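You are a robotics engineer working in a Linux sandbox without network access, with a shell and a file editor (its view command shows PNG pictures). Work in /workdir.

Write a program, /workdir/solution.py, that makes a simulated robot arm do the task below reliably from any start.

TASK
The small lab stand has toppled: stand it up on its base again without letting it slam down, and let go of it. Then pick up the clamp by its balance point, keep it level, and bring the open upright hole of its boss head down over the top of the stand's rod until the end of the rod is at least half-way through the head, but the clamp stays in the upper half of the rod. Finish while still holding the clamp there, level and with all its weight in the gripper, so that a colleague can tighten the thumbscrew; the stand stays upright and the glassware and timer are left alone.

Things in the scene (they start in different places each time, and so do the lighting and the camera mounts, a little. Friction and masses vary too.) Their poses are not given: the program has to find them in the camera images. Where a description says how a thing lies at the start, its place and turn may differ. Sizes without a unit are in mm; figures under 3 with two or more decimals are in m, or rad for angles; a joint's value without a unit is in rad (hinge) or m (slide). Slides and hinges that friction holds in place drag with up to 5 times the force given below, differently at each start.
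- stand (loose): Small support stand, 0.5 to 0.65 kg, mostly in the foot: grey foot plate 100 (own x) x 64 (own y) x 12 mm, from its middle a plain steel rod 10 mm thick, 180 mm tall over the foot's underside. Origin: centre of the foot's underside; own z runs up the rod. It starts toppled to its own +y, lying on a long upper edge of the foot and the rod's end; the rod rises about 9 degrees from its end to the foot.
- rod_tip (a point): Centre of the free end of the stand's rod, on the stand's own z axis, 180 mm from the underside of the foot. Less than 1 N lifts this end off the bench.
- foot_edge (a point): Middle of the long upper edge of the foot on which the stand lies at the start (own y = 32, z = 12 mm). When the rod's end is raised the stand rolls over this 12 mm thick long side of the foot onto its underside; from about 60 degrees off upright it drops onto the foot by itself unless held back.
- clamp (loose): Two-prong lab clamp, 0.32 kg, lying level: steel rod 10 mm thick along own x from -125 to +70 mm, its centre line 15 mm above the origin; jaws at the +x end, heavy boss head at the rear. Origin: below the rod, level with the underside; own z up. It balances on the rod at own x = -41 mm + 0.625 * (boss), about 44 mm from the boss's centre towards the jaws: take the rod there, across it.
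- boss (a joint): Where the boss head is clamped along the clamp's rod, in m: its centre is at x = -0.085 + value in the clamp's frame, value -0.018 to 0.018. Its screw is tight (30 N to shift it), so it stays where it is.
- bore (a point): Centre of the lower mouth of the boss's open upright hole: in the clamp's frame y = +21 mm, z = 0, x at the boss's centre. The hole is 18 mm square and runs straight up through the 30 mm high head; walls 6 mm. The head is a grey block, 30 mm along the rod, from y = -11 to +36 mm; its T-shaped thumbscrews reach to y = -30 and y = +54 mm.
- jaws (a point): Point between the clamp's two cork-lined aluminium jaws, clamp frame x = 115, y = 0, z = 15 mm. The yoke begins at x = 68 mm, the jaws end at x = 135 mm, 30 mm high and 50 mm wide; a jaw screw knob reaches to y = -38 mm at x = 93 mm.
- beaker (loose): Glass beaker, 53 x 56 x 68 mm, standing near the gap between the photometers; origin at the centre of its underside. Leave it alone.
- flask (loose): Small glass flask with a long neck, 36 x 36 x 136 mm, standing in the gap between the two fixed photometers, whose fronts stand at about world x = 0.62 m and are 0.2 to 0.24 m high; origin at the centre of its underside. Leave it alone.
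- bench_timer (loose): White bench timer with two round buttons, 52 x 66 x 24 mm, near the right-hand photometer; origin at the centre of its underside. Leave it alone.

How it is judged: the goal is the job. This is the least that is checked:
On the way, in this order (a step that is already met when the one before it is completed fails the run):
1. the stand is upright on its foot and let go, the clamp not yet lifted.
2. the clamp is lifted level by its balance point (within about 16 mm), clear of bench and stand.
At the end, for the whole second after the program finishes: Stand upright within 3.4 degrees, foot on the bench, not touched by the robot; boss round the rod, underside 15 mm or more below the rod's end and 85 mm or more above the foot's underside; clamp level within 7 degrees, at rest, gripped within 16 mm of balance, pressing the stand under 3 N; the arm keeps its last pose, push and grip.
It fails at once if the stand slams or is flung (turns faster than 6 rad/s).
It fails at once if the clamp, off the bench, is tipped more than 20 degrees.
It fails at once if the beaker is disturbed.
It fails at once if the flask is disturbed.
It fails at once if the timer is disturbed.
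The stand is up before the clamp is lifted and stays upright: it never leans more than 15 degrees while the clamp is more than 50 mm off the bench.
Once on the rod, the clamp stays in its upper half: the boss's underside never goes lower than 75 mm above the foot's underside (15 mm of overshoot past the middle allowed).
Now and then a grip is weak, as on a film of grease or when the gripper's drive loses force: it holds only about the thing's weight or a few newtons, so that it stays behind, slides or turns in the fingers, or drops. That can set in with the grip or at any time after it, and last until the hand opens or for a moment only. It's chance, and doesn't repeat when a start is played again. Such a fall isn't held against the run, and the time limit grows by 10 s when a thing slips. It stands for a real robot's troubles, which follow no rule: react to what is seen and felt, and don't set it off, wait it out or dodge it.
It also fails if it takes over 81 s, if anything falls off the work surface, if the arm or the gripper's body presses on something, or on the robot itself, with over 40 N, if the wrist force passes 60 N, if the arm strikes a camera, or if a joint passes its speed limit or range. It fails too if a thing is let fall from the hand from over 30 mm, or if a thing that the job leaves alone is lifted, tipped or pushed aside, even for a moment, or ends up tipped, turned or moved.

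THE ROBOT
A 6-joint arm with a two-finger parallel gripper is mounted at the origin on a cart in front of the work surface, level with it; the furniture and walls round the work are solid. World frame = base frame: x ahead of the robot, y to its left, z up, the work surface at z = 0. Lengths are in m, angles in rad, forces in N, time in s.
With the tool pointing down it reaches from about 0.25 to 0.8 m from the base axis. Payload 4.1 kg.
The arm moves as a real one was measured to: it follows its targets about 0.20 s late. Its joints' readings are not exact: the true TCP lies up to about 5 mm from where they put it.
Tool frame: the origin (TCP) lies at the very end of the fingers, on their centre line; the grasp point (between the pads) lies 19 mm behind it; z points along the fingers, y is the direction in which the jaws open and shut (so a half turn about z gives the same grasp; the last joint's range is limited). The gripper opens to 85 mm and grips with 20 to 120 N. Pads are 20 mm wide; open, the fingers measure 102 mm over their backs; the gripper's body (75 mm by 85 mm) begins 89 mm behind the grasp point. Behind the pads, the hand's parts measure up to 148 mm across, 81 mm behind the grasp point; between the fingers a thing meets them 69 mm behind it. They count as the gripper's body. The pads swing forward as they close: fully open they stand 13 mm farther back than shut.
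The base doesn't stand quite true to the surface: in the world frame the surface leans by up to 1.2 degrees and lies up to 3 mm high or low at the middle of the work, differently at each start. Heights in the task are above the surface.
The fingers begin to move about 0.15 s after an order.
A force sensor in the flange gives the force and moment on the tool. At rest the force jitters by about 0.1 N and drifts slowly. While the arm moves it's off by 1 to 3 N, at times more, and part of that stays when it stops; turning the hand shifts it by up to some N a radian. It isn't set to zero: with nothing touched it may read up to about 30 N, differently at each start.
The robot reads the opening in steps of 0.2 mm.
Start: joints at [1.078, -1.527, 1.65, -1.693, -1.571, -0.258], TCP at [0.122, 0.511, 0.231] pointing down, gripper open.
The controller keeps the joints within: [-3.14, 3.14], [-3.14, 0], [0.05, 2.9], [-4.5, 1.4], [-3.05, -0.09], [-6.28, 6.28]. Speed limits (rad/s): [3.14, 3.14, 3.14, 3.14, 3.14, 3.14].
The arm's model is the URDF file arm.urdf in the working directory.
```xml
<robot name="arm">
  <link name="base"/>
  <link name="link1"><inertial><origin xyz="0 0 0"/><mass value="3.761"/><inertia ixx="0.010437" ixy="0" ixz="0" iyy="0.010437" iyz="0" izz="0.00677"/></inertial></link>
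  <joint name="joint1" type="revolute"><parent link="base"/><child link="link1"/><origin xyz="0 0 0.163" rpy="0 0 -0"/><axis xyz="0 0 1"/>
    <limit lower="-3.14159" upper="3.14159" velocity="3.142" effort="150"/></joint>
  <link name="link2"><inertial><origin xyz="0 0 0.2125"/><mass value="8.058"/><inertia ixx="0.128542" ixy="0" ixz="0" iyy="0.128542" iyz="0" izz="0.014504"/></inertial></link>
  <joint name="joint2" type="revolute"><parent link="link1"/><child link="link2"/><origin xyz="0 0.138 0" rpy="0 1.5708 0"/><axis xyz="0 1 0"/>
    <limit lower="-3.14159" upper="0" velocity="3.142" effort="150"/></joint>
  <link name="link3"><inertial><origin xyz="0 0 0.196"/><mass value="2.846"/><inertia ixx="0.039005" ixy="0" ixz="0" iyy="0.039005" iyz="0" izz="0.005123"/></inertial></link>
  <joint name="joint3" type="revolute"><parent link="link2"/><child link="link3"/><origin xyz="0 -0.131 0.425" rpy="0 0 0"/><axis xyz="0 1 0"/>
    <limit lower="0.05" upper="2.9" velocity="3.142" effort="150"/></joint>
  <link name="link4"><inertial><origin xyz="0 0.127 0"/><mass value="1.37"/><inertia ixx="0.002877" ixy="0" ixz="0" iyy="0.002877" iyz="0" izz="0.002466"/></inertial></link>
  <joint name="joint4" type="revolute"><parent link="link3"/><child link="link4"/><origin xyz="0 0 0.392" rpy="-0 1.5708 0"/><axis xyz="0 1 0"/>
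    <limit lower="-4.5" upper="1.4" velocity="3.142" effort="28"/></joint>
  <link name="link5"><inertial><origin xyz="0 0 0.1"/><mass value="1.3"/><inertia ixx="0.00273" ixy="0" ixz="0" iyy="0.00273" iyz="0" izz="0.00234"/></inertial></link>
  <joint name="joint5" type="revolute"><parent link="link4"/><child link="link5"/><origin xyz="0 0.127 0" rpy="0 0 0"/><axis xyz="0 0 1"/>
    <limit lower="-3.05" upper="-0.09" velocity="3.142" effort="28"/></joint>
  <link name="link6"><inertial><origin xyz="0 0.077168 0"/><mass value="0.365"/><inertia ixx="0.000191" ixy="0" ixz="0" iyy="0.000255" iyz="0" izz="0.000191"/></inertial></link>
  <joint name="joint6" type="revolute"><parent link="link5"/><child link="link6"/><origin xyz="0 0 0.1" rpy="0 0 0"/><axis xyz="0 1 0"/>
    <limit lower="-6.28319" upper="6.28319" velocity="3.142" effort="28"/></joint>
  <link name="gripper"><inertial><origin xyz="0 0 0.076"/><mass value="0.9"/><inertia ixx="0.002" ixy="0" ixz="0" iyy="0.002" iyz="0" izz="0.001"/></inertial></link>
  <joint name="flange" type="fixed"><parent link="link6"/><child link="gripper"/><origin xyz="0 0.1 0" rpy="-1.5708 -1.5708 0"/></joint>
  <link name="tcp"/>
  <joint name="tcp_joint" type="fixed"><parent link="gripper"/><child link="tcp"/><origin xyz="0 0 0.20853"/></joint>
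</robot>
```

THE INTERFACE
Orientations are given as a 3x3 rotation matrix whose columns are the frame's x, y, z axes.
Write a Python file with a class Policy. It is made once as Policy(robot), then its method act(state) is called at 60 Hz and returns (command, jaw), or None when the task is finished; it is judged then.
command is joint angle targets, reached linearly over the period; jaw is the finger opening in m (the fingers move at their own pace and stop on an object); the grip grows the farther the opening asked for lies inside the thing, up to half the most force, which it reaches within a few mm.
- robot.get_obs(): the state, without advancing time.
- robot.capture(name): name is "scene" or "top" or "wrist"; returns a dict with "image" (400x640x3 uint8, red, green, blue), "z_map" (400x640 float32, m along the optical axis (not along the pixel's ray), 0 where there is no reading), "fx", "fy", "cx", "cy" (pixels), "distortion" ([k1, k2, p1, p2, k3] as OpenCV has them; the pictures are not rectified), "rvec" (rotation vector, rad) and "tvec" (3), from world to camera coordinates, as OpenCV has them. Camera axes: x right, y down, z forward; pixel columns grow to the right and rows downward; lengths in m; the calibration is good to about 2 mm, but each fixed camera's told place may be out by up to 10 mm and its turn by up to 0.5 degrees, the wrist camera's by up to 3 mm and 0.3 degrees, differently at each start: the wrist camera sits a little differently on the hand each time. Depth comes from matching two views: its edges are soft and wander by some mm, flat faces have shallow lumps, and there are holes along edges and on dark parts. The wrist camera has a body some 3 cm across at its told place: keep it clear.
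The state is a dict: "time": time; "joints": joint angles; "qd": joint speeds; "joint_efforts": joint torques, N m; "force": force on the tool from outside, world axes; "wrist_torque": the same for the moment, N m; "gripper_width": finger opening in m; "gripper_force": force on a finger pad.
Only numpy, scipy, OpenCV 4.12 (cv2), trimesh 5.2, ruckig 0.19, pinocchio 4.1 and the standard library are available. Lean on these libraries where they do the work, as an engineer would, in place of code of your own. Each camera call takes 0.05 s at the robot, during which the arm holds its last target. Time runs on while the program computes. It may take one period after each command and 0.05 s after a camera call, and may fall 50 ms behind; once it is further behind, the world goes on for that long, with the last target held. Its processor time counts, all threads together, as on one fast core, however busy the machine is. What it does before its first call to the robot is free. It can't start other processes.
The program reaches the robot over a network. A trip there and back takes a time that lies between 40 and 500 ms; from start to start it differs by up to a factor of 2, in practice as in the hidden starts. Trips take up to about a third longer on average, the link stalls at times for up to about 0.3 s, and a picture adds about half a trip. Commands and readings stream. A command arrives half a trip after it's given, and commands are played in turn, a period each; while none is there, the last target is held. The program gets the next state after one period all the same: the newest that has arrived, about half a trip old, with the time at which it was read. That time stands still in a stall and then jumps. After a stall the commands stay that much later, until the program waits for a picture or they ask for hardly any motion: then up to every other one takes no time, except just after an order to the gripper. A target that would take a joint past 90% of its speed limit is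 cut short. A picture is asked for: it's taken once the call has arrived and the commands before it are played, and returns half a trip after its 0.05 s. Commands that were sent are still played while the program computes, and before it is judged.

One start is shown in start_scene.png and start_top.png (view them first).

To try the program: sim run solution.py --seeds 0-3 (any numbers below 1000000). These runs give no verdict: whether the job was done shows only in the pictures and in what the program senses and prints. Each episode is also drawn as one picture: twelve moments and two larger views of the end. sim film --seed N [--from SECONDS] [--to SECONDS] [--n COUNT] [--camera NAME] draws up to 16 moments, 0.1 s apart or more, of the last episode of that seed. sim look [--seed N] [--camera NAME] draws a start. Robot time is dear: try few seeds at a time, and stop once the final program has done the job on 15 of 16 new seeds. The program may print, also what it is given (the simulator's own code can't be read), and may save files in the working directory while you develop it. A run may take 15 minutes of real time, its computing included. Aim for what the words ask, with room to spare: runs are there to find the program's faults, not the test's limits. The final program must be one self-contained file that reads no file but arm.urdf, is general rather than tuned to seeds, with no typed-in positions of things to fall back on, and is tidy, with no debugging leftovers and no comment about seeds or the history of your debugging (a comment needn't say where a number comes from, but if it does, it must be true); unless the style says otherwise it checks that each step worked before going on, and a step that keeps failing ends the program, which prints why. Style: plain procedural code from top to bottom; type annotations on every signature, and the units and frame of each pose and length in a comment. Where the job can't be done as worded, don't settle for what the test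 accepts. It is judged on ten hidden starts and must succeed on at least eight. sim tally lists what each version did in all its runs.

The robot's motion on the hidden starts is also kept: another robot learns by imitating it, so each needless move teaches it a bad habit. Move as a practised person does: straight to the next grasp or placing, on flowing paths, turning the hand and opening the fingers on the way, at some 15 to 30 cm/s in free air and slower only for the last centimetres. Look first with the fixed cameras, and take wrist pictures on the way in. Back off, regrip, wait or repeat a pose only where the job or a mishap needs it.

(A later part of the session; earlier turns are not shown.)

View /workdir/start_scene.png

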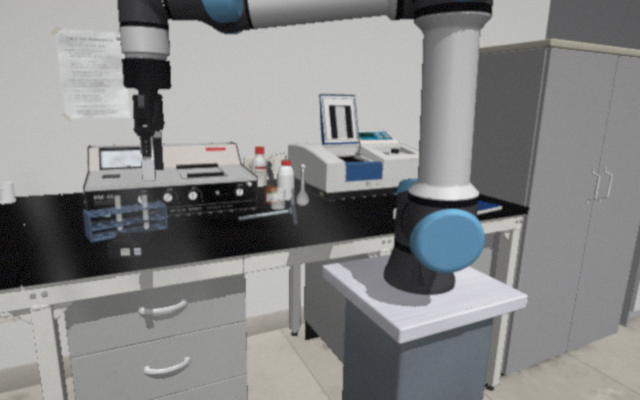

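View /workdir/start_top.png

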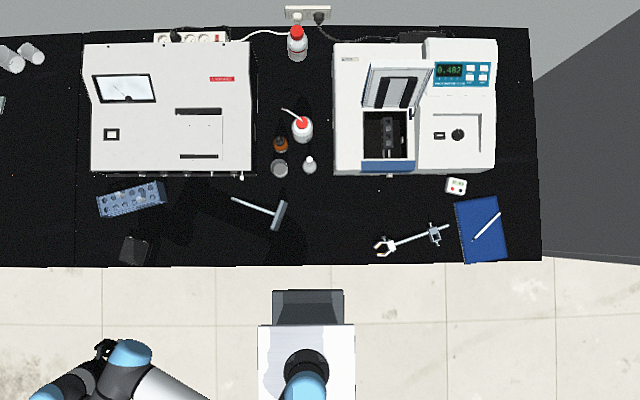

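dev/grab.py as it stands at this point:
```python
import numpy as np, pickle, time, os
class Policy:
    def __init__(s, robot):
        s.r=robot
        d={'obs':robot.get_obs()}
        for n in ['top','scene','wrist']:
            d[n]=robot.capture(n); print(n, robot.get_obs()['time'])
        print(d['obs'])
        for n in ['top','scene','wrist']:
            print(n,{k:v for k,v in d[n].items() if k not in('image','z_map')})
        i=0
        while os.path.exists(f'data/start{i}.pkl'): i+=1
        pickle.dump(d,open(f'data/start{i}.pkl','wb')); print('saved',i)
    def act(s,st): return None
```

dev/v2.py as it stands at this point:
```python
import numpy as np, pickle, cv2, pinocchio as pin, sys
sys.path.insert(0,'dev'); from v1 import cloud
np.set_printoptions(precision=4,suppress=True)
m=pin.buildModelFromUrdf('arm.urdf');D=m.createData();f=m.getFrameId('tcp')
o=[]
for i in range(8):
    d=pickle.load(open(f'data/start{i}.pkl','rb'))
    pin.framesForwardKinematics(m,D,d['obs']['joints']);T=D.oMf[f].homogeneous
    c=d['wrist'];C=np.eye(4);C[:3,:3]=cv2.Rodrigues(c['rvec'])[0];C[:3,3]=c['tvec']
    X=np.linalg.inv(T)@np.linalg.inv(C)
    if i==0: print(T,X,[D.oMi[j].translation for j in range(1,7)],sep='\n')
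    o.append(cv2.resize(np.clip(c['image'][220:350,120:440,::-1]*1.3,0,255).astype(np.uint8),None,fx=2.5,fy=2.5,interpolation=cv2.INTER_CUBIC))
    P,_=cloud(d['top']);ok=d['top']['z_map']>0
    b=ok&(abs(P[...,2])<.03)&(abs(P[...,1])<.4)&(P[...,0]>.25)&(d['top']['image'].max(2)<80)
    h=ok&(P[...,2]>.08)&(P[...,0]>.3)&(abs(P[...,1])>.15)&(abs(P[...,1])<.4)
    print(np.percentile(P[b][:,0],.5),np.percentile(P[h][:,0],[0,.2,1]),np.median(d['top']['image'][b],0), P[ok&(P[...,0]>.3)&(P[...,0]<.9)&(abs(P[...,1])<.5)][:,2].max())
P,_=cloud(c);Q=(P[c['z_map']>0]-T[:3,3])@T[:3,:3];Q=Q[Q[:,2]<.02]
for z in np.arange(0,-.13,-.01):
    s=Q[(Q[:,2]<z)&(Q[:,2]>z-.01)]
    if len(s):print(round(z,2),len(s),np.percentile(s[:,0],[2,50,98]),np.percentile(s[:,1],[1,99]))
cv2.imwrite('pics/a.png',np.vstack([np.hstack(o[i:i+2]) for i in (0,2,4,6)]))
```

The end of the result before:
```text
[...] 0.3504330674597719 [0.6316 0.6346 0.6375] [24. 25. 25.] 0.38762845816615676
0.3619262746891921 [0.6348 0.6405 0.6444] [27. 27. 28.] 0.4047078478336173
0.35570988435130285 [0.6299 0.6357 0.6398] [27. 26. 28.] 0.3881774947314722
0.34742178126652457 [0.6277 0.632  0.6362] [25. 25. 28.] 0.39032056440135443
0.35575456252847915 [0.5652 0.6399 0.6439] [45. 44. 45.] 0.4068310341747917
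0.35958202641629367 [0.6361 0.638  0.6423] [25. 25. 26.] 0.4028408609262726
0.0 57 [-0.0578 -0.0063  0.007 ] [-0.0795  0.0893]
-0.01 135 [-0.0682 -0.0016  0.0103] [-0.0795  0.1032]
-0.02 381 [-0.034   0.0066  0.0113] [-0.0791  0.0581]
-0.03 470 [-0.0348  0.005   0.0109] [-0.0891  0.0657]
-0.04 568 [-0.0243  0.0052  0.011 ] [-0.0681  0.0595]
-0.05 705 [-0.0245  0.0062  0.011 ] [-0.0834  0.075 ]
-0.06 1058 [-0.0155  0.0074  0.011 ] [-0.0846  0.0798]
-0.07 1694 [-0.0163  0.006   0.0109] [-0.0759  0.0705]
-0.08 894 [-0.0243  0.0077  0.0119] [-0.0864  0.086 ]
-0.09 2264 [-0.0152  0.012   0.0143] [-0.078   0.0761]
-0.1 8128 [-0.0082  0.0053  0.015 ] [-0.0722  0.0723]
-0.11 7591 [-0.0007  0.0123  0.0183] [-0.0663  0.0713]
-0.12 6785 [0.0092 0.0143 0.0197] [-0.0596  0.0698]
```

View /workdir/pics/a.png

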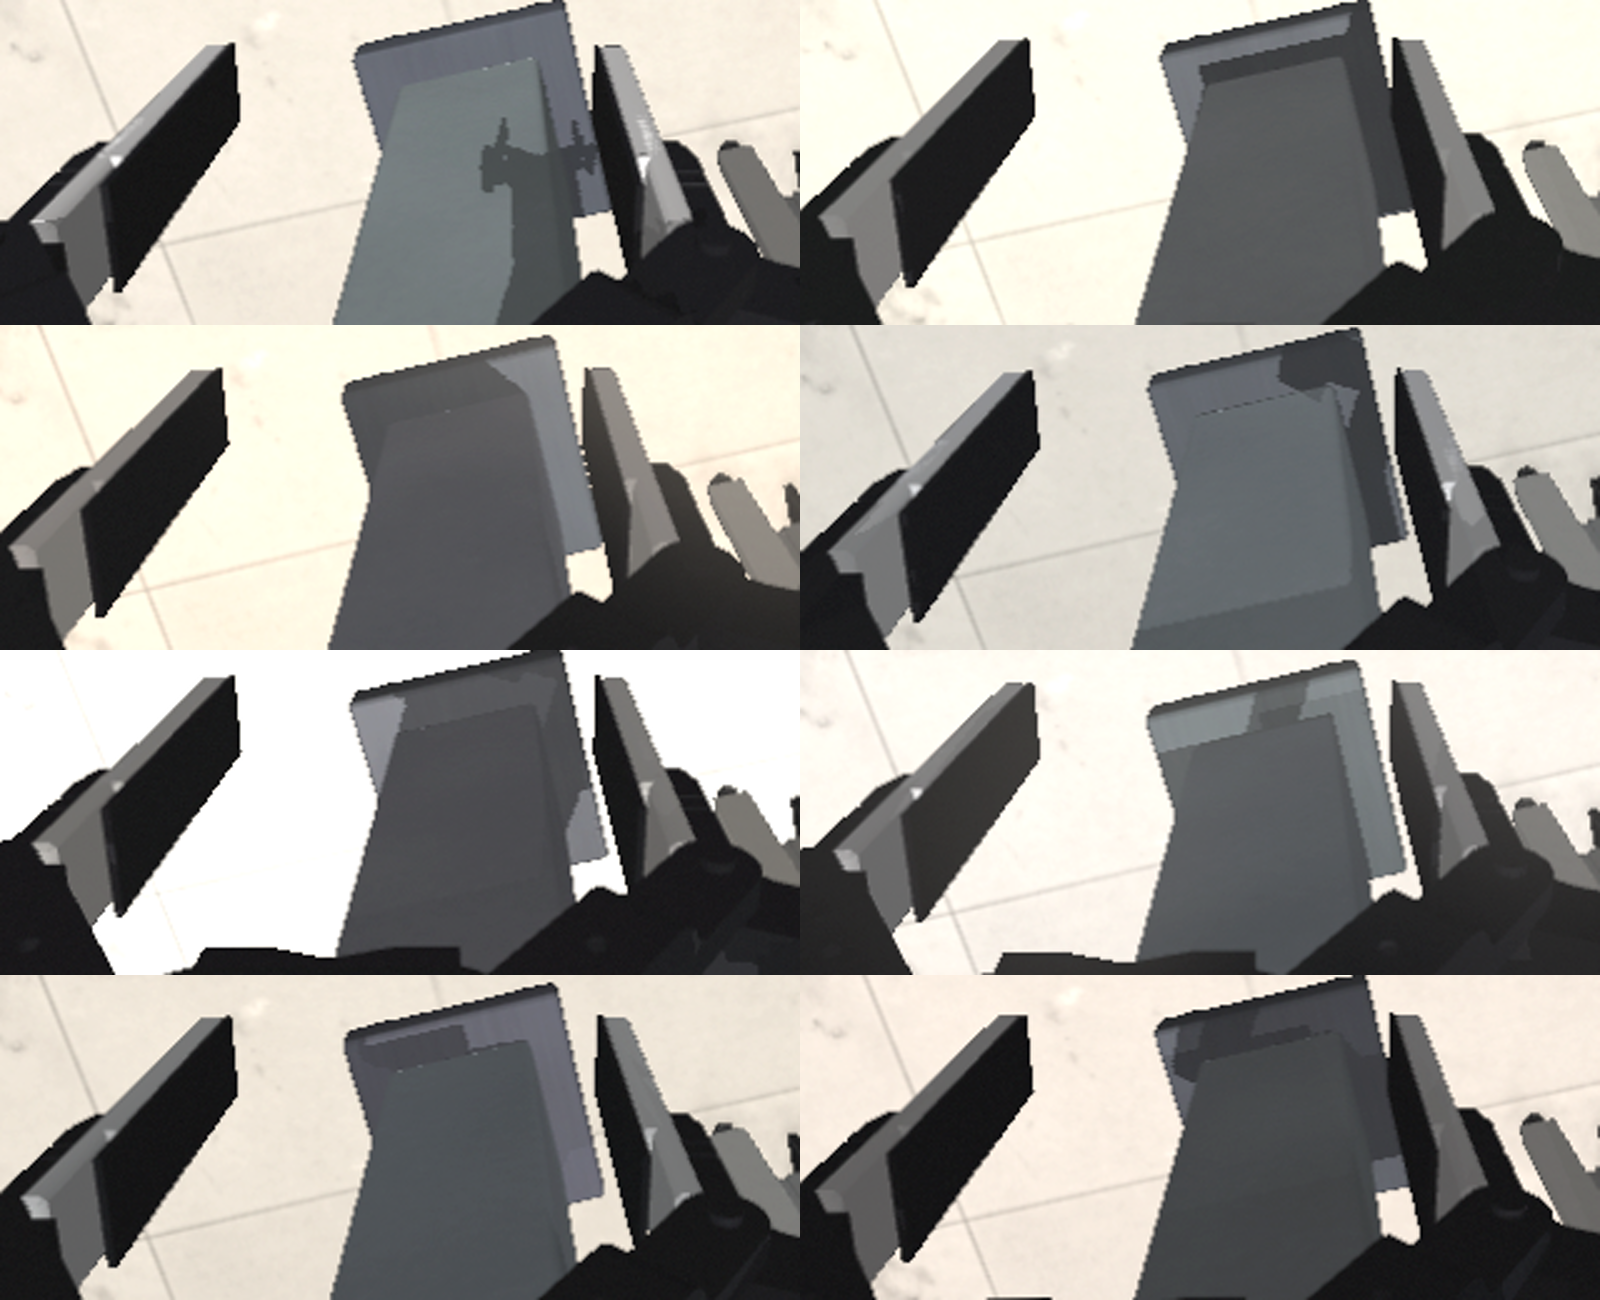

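```bash
cd /workdir; cat > dev/p1_base.py <<'E'
"""Stand the toppled lab stand up, then hold the clamp's boss round its rod.

Lengths are in m, angles in rad, forces in N and times in s. A pose is a 4x4 matrix that maps
a thing's own frame to the world frame, unless its comment names another frame.
"""
from typing import Any, Callable, Generator, NamedTuple

import cv2
import numpy as np
import pinocchio as pin
from scipy.spatial import cKDTree

Array = np.ndarray
cv2.setNumThreads(1)

DT = 1 / 60  # s, control period


# ---------------------------------------------------------------- geometry

def shift(x: float, y: float, z: float) -> Array:
    """Pose that only translates (m, in the frame it is applied in)."""
    pose = np.eye(4)
    pose[:3, 3] = x, y, z
    return pose


def turn(x: float, y: float, z: float) -> Array:
    """Pose that only rotates, by a rotation vector (rad, in the frame it is applied in)."""
    pose = np.eye(4)
    pose[:3, :3] = pin.exp3(np.array([x, y, z], float))
    return pose


def apply(pose: Array, points: Array) -> Array:
    """Points (..., 3) (m) taken from the pose's own frame to its parent frame."""
    return points @ pose[:3, :3].T + pose[:3, 3]


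def inv(pose: Array) -> Array:
    """The parent frame's pose in the pose's own frame."""
    return np.linalg.inv(pose)


def lean(pose: Array, bench: Array) -> float:
    """Angle (rad) between a world pose's z axis and the bench's normal."""
    return float(np.arccos(np.clip(pose[:3, 2] @ bench[:3, 2], -1, 1)))


def laid_on(bench: Array, pose: Array) -> Array:
    """The world pose that lies flat on the bench under `pose`, with the same heading."""
    local = inv(bench) @ pose
    yaw = np.arctan2(local[1, 0], local[0, 0])
    return bench @ shift(local[0, 3], local[1, 3], 0) @ turn(0, 0, yaw)


def box(x0: float, x1: float, y0: float, y1: float, z0: float, z1: float) -> Array:
    """Corners (m, own frame) of a box between the given bounds."""
    return np.array([[x, y, z] for x in (x0, x1) for y in (y0, y1) for z in (z0, z1)])


def rod(start: float, end: float) -> Array:
    """Corners (m, own frame) of a 10 mm rod on the z axis from `start` to `end`."""
    ring = np.linspace(0, 2 * np.pi, 16, endpoint=False)
    return np.array([[0.005 * np.cos(a), 0.005 * np.sin(a), z] for z in (start, end) for a in ring])


# ---------------------------------------------------------------- the stand and the clamp

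ROD_TOP = 0.180  # m, stand frame z
FOOT_HALF = 0.032  # m, stand frame y
FOOT_THICK = 0.012  # m, stand frame z
LYING = np.pi / 2 + np.arctan2(FOOT_HALF - 0.005, ROD_TOP - FOOT_THICK)  # rad off upright
STAND = [box(-0.05, 0.05, -FOOT_HALF, FOOT_HALF, 0, FOOT_THICK), rod(FOOT_THICK, ROD_TOP)]

CLAMP_AXIS = 0.015  # m, clamp frame z of the rod's centre line
BOSS_HEIGHT = 0.030  # m
BOSS_RANGE = 0.018  # m, either way along the clamp's rod


def tipped(angle: float) -> Array:
    """Pose of the stand rolled `angle` (rad) towards its +y, in the frame of its upright place."""
    if angle <= np.pi / 2:
        return shift(0, FOOT_HALF, 0) @ turn(-angle, 0, 0) @ shift(0, -FOOT_HALF, 0)
    return shift(0, FOOT_HALF + FOOT_THICK, 0) @ turn(-angle, 0, 0) @ shift(0, -FOOT_HALF, -FOOT_THICK)


def clamp_parts(boss: float) -> list[Array]:
    """Convex parts (m, clamp frame) of the clamp with its boss set to `boss` (m)."""
    x = -0.085 + boss
    return [apply(shift(0, 0, CLAMP_AXIS) @ turn(0, np.pi / 2, 0), rod(-0.125, 0.070)),
            box(x - 0.015, x + 0.015, -0.011, 0.036, 0, BOSS_HEIGHT),
            box(0.068, 0.088, -0.017, 0.017, 0, 0.030),
            box(0.088, 0.135, 0.015, 0.023, 0, 0.030),
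            box(0.088, 0.135, -0.023, -0.015, 0, 0.030)]


def balance(boss: float) -> float:
    """Clamp frame x (m) of the balance point."""
    return -0.041 + 0.625 * boss


def bore(boss: float) -> Array:
    """Centre of the hole's lower mouth (m, clamp frame)."""
    return np.array([-0.085 + boss, 0.021, 0.0])
E
cat > dev/p2_vis.py <<'E'


# ---------------------------------------------------------------- seeing

class View(NamedTuple):
    """One picture, prepared for fitting."""
    shot: dict[str, Any]  # as robot.capture gives it
    to_camera: Array  # pose of the world in the camera frame
    cloud: Array  # (n, 3) m, world frame
    bench: Array  # world pose of the bench's surface, z along its normal
    grey: Array  # brightness
    bright: Array  # 0 on the bare bench, 1 on things lighter than it
    nearest: Array  # m, least depth round each pixel


def project(view: View, points: Array) -> Array:
    """Pixels (..., 2) of world points (m)."""
    shot = view.shot
    local = apply(view.to_camera, points)
    plane = local[..., :2] / np.maximum(local[..., 2:], 0.02)
    r2 = np.minimum((plane ** 2).sum(-1, keepdims=True), 2.0)
    k1, k2 = shot["distortion"][:2]
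    return plane * (1 + k1 * r2 + k2 * r2 ** 2) * [shot["fx"], shot["fy"]] + [shot["cx"], shot["cy"]]


def sample(image: Array, pixels: Array) -> Array:
    """Interpolated values at pixels (n, m, 2); 0 outside the picture."""
    return cv2.remap(image, pixels.astype(np.float32), None, cv2.INTER_LINEAR)


def fit_bench(points: Array) -> Array:
    """World pose of the plane through most of the points (m, world frame)."""
    design = np.c_[points[:, :2], np.ones(len(points))]
    plane = np.array([0, 0, np.median(points[:, 2])])
    for band in (0.015, 0.008, 0.004, 0.003):
        near = np.abs(points[:, 2] - design @ plane) < band
        plane = np.linalg.lstsq(design[near], points[near, 2], rcond=None)[0]
    return shift(0, 0, plane[2]) @ turn(plane[1], -plane[0], 0)


def prepare(shot: dict[str, Any]) -> View:
    """Point cloud, bench plane and contrast maps of a picture."""
    to_camera = shift(*shot["tvec"]) @ turn(*shot["rvec"])
    depth = shot["z_map"]
    grey = cv2.cvtColor(shot["image"], cv2.COLOR_RGB2GRAY).astype(np.float32)
    rows, cols = 2 * np.array(np.nonzero(depth[::2, ::2]))
    matrix = np.array([[shot["fx"], 0, shot["cx"]], [0, shot["fy"], shot["cy"]], [0, 0, 1]])
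    rays = cv2.undistortPoints(np.c_[cols, rows].astype(np.float32)[:, None], matrix, shot["distortion"])[:, 0]
    cloud = apply(inv(to_camera), np.c_[rays, np.ones(len(rays))] * depth[rows, cols, None])
    low = (np.abs(cloud[:, 2]) < 0.035) & (cloud[:, 0] > 0.25) & (np.abs(cloud[:, 1]) < 0.6)
    if low.sum() < 300:
        raise GiveUp("the bench is not in the picture")
    shade = grey[rows, cols]
    dark = np.percentile(shade[low], 40)
    bench = fit_bench(cloud[low & (shade < 1.5 * dark + 10)])
    bright = np.clip((grey - 1.2 * dark - 6) / (0.6 * dark + 30), 0, 1).astype(np.float32)
    nearest = cv2.erode(np.where(depth > 0, depth, 9).astype(np.float32), np.ones((7, 7), np.uint8))
    return View(shot, to_camera, cloud, bench, grey, bright, nearest)


def outline(view: View, pose: Array, parts: list[Array]) -> tuple[Array, Array]:
    """Points (m, own frame) on the unhidden outline of a thing, and their outward image normals."""
    hulls, points, normals, owner = [], [], [], []
    for index, part in enumerate(parts):
        pixels = project(view, apply(pose, part))
        order = cv2.convexHull(pixels.astype(np.float32), returnPoints=False)[:, 0]
        sides = np.roll(pixels[order], -1, 0) - pixels[order]
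        lengths = np.linalg.norm(sides, axis=1)
        outward = sides[:, ::-1] * [1, -1] / np.maximum(lengths, 1e-9)[:, None]
        hulls.append((outward, (outward * pixels[order]).sum(1)))
        ends = np.r_[0, np.cumsum(lengths)]
        along = np.arange(0.5, ends[-1], max(1.5, ends[-1] / 120))
        side = np.searchsorted(ends, along) - 1
        share = ((along - ends[side]) / lengths[side])[:, None]
        points.append(part[order[side]] * (1 - share) + part[np.roll(order, -1)[side]] * share)
        normals.append(outward[side])
        owner.append(np.full(len(side), index))
    points, normals, owner = np.vstack(points), np.vstack(normals), np.concatenate(owner)
    world = apply(pose, points)
    pixels = project(view, world)
    keep = np.all((pixels > 4) & (pixels < np.array(view.grey.shape[::-1]) - 5), axis=1)
    for index, (outward, offset) in enumerate(hulls):
        keep &= (owner == index) | ((pixels @ outward.T - offset).max(1) > 1.0)
    keep &= sample(view.nearest, pixels[None])[0] > apply(view.to_camera, world)[:, 2] - 0.05
    return points[keep], normals[keep]


def contrast(view: View, world: Array, normals: Array) -> Array:
    """How well outline points (k, n, 3) (m, world frame) part light from dark, up to 1 for each k."""
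    if not len(normals):
        return np.zeros(len(world))
    pixels = project(view, world)
    return (sample(view.bright, pixels - 1.5 * normals) - sample(view.bright, pixels + 1.5 * normals)).mean(1)


def agreement(view: View, pose: Array, parts: list[Array]) -> float:
    """How well a thing at a world pose explains the picture, up to 1."""
    points, normals = outline(view, pose, parts)
    return float(contrast(view, apply(pose, points)[None], normals)[0])


def slide_to_match(view: View, pose: Array, parts: list[Array], reach: float) -> Array:
    """The world pose slid along the bench by up to `reach` (m) to where it best fits the picture."""
    points, normals = outline(view, pose, parts)
    steps = np.linspace(-reach, reach, 2 * int(reach / 0.002) + 1)
    moves = np.stack(np.meshgrid(steps, steps), -1).reshape(-1, 2) @ view.bench[:3, :2].T
    scores = contrast(view, apply(pose, points[::3]) + moves[:, None], normals[::3])
    return shift(*moves[np.argmax(scores)]) @ pose


def nudge(step: Array) -> Array:
    """Pose of a small motion: three shifts (m) and a rotation vector (rad)."""
    return shift(*step[:3]) @ turn(*step[3:])


def refine(view: View, pose: Array, parts: list[Array], frame: Array, spread: tuple[float, ...]) -> Array:
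    """World pose that lays a thing's outline on the picture's edges.

    `spread` says how far it may be off along (m) and about (rad) the axes of the world pose `frame`.
    """
    own = inv(frame) @ pose
    scale = np.array(spread)
    moved = np.zeros(6)  # in units of the spread
    for reach in (6, 4, 3, 2, 2):  # pixels
        points, normals = outline(view, pose, parts)
        if len(points) < 20:
            break
        pixels = project(view, apply(pose, points))
        offsets = np.arange(-reach - 0.5, reach + 0.6, 0.5)
        profile = sample(view.bright, pixels[:, None] + offsets[:, None] * normals[:, None])
        drop = np.maximum(profile[:, :-2] - profile[:, 2:], 0)
        offsets = offsets[1:-1]
        peak = offsets[np.argmax(drop * (1 - 0.4 * np.abs(offsets) / reach), axis=1)]
        drop = drop * (np.abs(offsets - peak[:, None]) <= 1)
        error = drop @ offsets / (drop.sum(1) + 1e-6)
        slopes = [((project(view, apply(frame @ nudge((moved + 0.01 * axis) * scale) @ own, points)) - pixels)
                   * normals).sum(1) / 0.01 for axis in np.eye(6)]
        jacobian = np.c_[np.transpose(slopes), np.ones(len(points))]  # last column: blur widens outlines
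        prior = np.diag([1.0] * 6 + [4.0])
        step = np.zeros(7)
        for _ in range(4):
            weight = (drop.max(1) > 0.15) / (1 + ((error - jacobian @ step) / (0.25 * reach)) ** 2)
            step = np.linalg.solve(jacobian.T * weight @ jacobian + prior,
                                   jacobian.T * weight @ error - np.r_[moved, 0])
        moved += step[:6]
        pose = frame @ nudge(moved * scale) @ own
    return pose


ON_BENCH = (0.01, 0.01, 0, 0, 0, 0.1)  # spread (m, rad) of a thing resting on the bench, z up
CELL = 0.004  # m, grid of the bench map
HEADINGS = np.radians(np.arange(0, 360, 5))
STAND_LYING = [apply(tipped(LYING), part) for part in STAND]  # m, frame of its upright place


def stencils(shapes: list[list[Array]], centre: Array) -> list[Array]:
    """Per heading, a filter for what all shapes (m, own frame) cover from above round `centre`."""
    filters = []
    for heading in HEADINGS:
        covers = np.zeros((len(shapes), 81, 81), np.uint8)
        for cover, parts in zip(covers, shapes):
            for part in parts:
                cells = apply(turn(0, 0, heading), part - centre)[:, :2] / CELL + 40
                cv2.fillConvexPoly(cover, cv2.convexHull(np.round(cells).astype(np.int32)), 1)
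        inside = covers.min(0)
        ring = cv2.dilate(covers.max(0), np.ones((7, 7), np.uint8)) - covers.max(0)
        filters.append((inside / inside.sum() - ring / ring.sum()).astype(np.float32))
    return filters


STAND_CENTRE = np.array([0, 0.12, 0])  # m, frame of its upright place
STAND_STENCILS = stencils([STAND_LYING], STAND_CENTRE)
CLAMP_STENCILS = stencils([clamp_parts(-0.01), clamp_parts(0.01)], np.zeros(3))


def search(view: View, filters: list[Array]) -> list[Array]:
    """Likeliest world poses, flat on the bench within the arm's reach, for a set of stencils."""
    xs, ys = np.arange(0.25, 0.8, CELL), np.arange(-0.7, 0.7, CELL)  # m, bench frame
    grid = np.stack([*np.meshgrid(xs, ys), np.full((len(ys), len(xs)), CLAMP_AXIS)], -1)
    chart = sample(view.bright, project(view, apply(view.bench, grid)))
    scores = np.array([cv2.filter2D(chart, -1, kernel) for kernel in filters])
    poses = []
    for _ in range(5):
        heading, row, col = np.unravel_index(np.argmax(scores), scores.shape)
        poses.append(view.bench @ shift(xs[col], ys[row], 0) @ turn(0, 0, HEADINGS[heading]))
        alike = np.arange(heading - 4, heading + 5) % len(HEADINGS)
        scores[alike, max(row - 10, 0):row + 11, max(col - 10, 0):col + 11] = -1
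    return poses


def fit_on_bench(view: View, guess: Array, parts: list[Array], reach: float) -> Array:
    """World pose of a thing resting on the bench within `reach` (m) of the guessed world pose."""
    pose = slide_to_match(view, laid_on(view.bench, guess), parts, reach)
    return refine(view, pose, parts, pose, ON_BENCH)


def fit_boss(view: View, pose: Array) -> float:
    """Setting (m) of the boss on a clamp at the given world pose."""
    settings = np.linspace(-BOSS_RANGE - 0.003, BOSS_RANGE + 0.003, 85)
    points, normals = outline(view, pose, clamp_parts(0)[1:2])
    scores = contrast(view, apply(pose, points + settings[:, None, None] * [1, 0, 0]), normals)
    return float(settings[np.argmax(np.convolve(scores, np.ones(5), "same"))])


def fit_clamp(view: View, guess: Array, reach: float) -> tuple[Array, float]:
    """World pose and boss setting (m) of the clamp lying within `reach` (m) of the guessed pose."""
    bare = clamp_parts(0)
    pose = fit_on_bench(view, guess, bare[:1] + bare[2:], reach)
    pose = refine(view, pose, clamp_parts(fit_boss(view, pose)), pose, ON_BENCH)
    return pose, fit_boss(view, pose)
E
cat > dev/draw.py <<'E'
def draw(view, items, zoom=3, crop=None, gain=1.3):
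    im=cv2.resize(np.clip(view.shot['image'][...,::-1]*gain,0,255).astype(np.uint8),None,fx=zoom,fy=zoom,interpolation=cv2.INTER_CUBIC)
    for pose,parts in items:
        p,n=outline(view,pose,parts)
        for u in project(view,apply(pose,p)):
            cv2.circle(im,tuple(np.round((u+.5)*zoom-.5).astype(int)),1,(0,0,255),-1)
    if crop: x0,x1,y0,y1=crop; im=im[y0*zoom:y1*zoom,x0*zoom:x1*zoom]
    return im
E
cat > dev/t1.py <<'E'
import pickle,time
for f in ['p1_base','p2_vis','draw']: exec(open(f'dev/{f}.py').read())
o=[]
for i in range(8):
    d=pickle.load(open(f'data/start{i}.pkl','rb'))
    t=time.process_time();v=prepare(d['top']);t1=time.process_time()
    S=[fit_on_bench(v,g@shift(*-STAND_CENTRE),STAND_LYING,.012) for g in search(v,STAND_STENCILS)];t2=time.process_time()
    s=[agreement(v,p,STAND_LYING) for p in S]
    C=[fit_clamp(v,g,.012) for g in search(v,CLAMP_STENCILS)]
    c=[agreement(v,p,clamp_parts(b)) for p,b in C]
    print(np.round(s,2),np.round(c,2),np.round([t1-t,t2-t1,time.process_time()-t2],3))
    p,b=C[np.argmax(c)]
    o.append(draw(v,[(S[np.argmax(s)],STAND_LYING),(p,clamp_parts(b))],3,(175,475,160,275),1))
cv2.imwrite('pics/a.png',np.vstack([np.hstack(o[i:i+2]) for i in (0,2,4,6)]))
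E
python dev/t1.py
```

View /workdir/pics/a.png

```text
[0.95 0.53 0.52 0.14 0.29] [0.83 0.38 0.25 0.41 0.37] [0.063 1.295 1.267]
[0.99 0.65 0.56 0.38 0.54] [0.83 0.43 0.37 0.41 0.23] [0.018 1.272 1.228]
[0.98 0.59 0.67 0.1  0.31] [0.85 0.4  0.42 0.44 0.18] [0.019 1.254 1.26 ]
[1.   0.5  0.52 0.21 0.  ] [0.83 0.35 0.38 0.42 0.18] [0.017 1.277 1.267]
[0.95 0.47 0.51 0.61 0.25] [0.84 0.32 0.43 0.41 0.09] [0.021 1.297 1.227]
[0.99 0.54 0.26 0.56 0.13] [0.84 0.44 0.4  0.36 0.33] [0.021 1.278 1.248]
[0.85 0.61 0.62 0.01 0.03] [0.83 0.48 0.36 0.36 0.21] [0.019 1.262 1.221]
[0.98 0.62 0.5  0.22 0.57] [0.79 0.41 0.43 0.36 0.12] [0.018 1.27  1.262]
```

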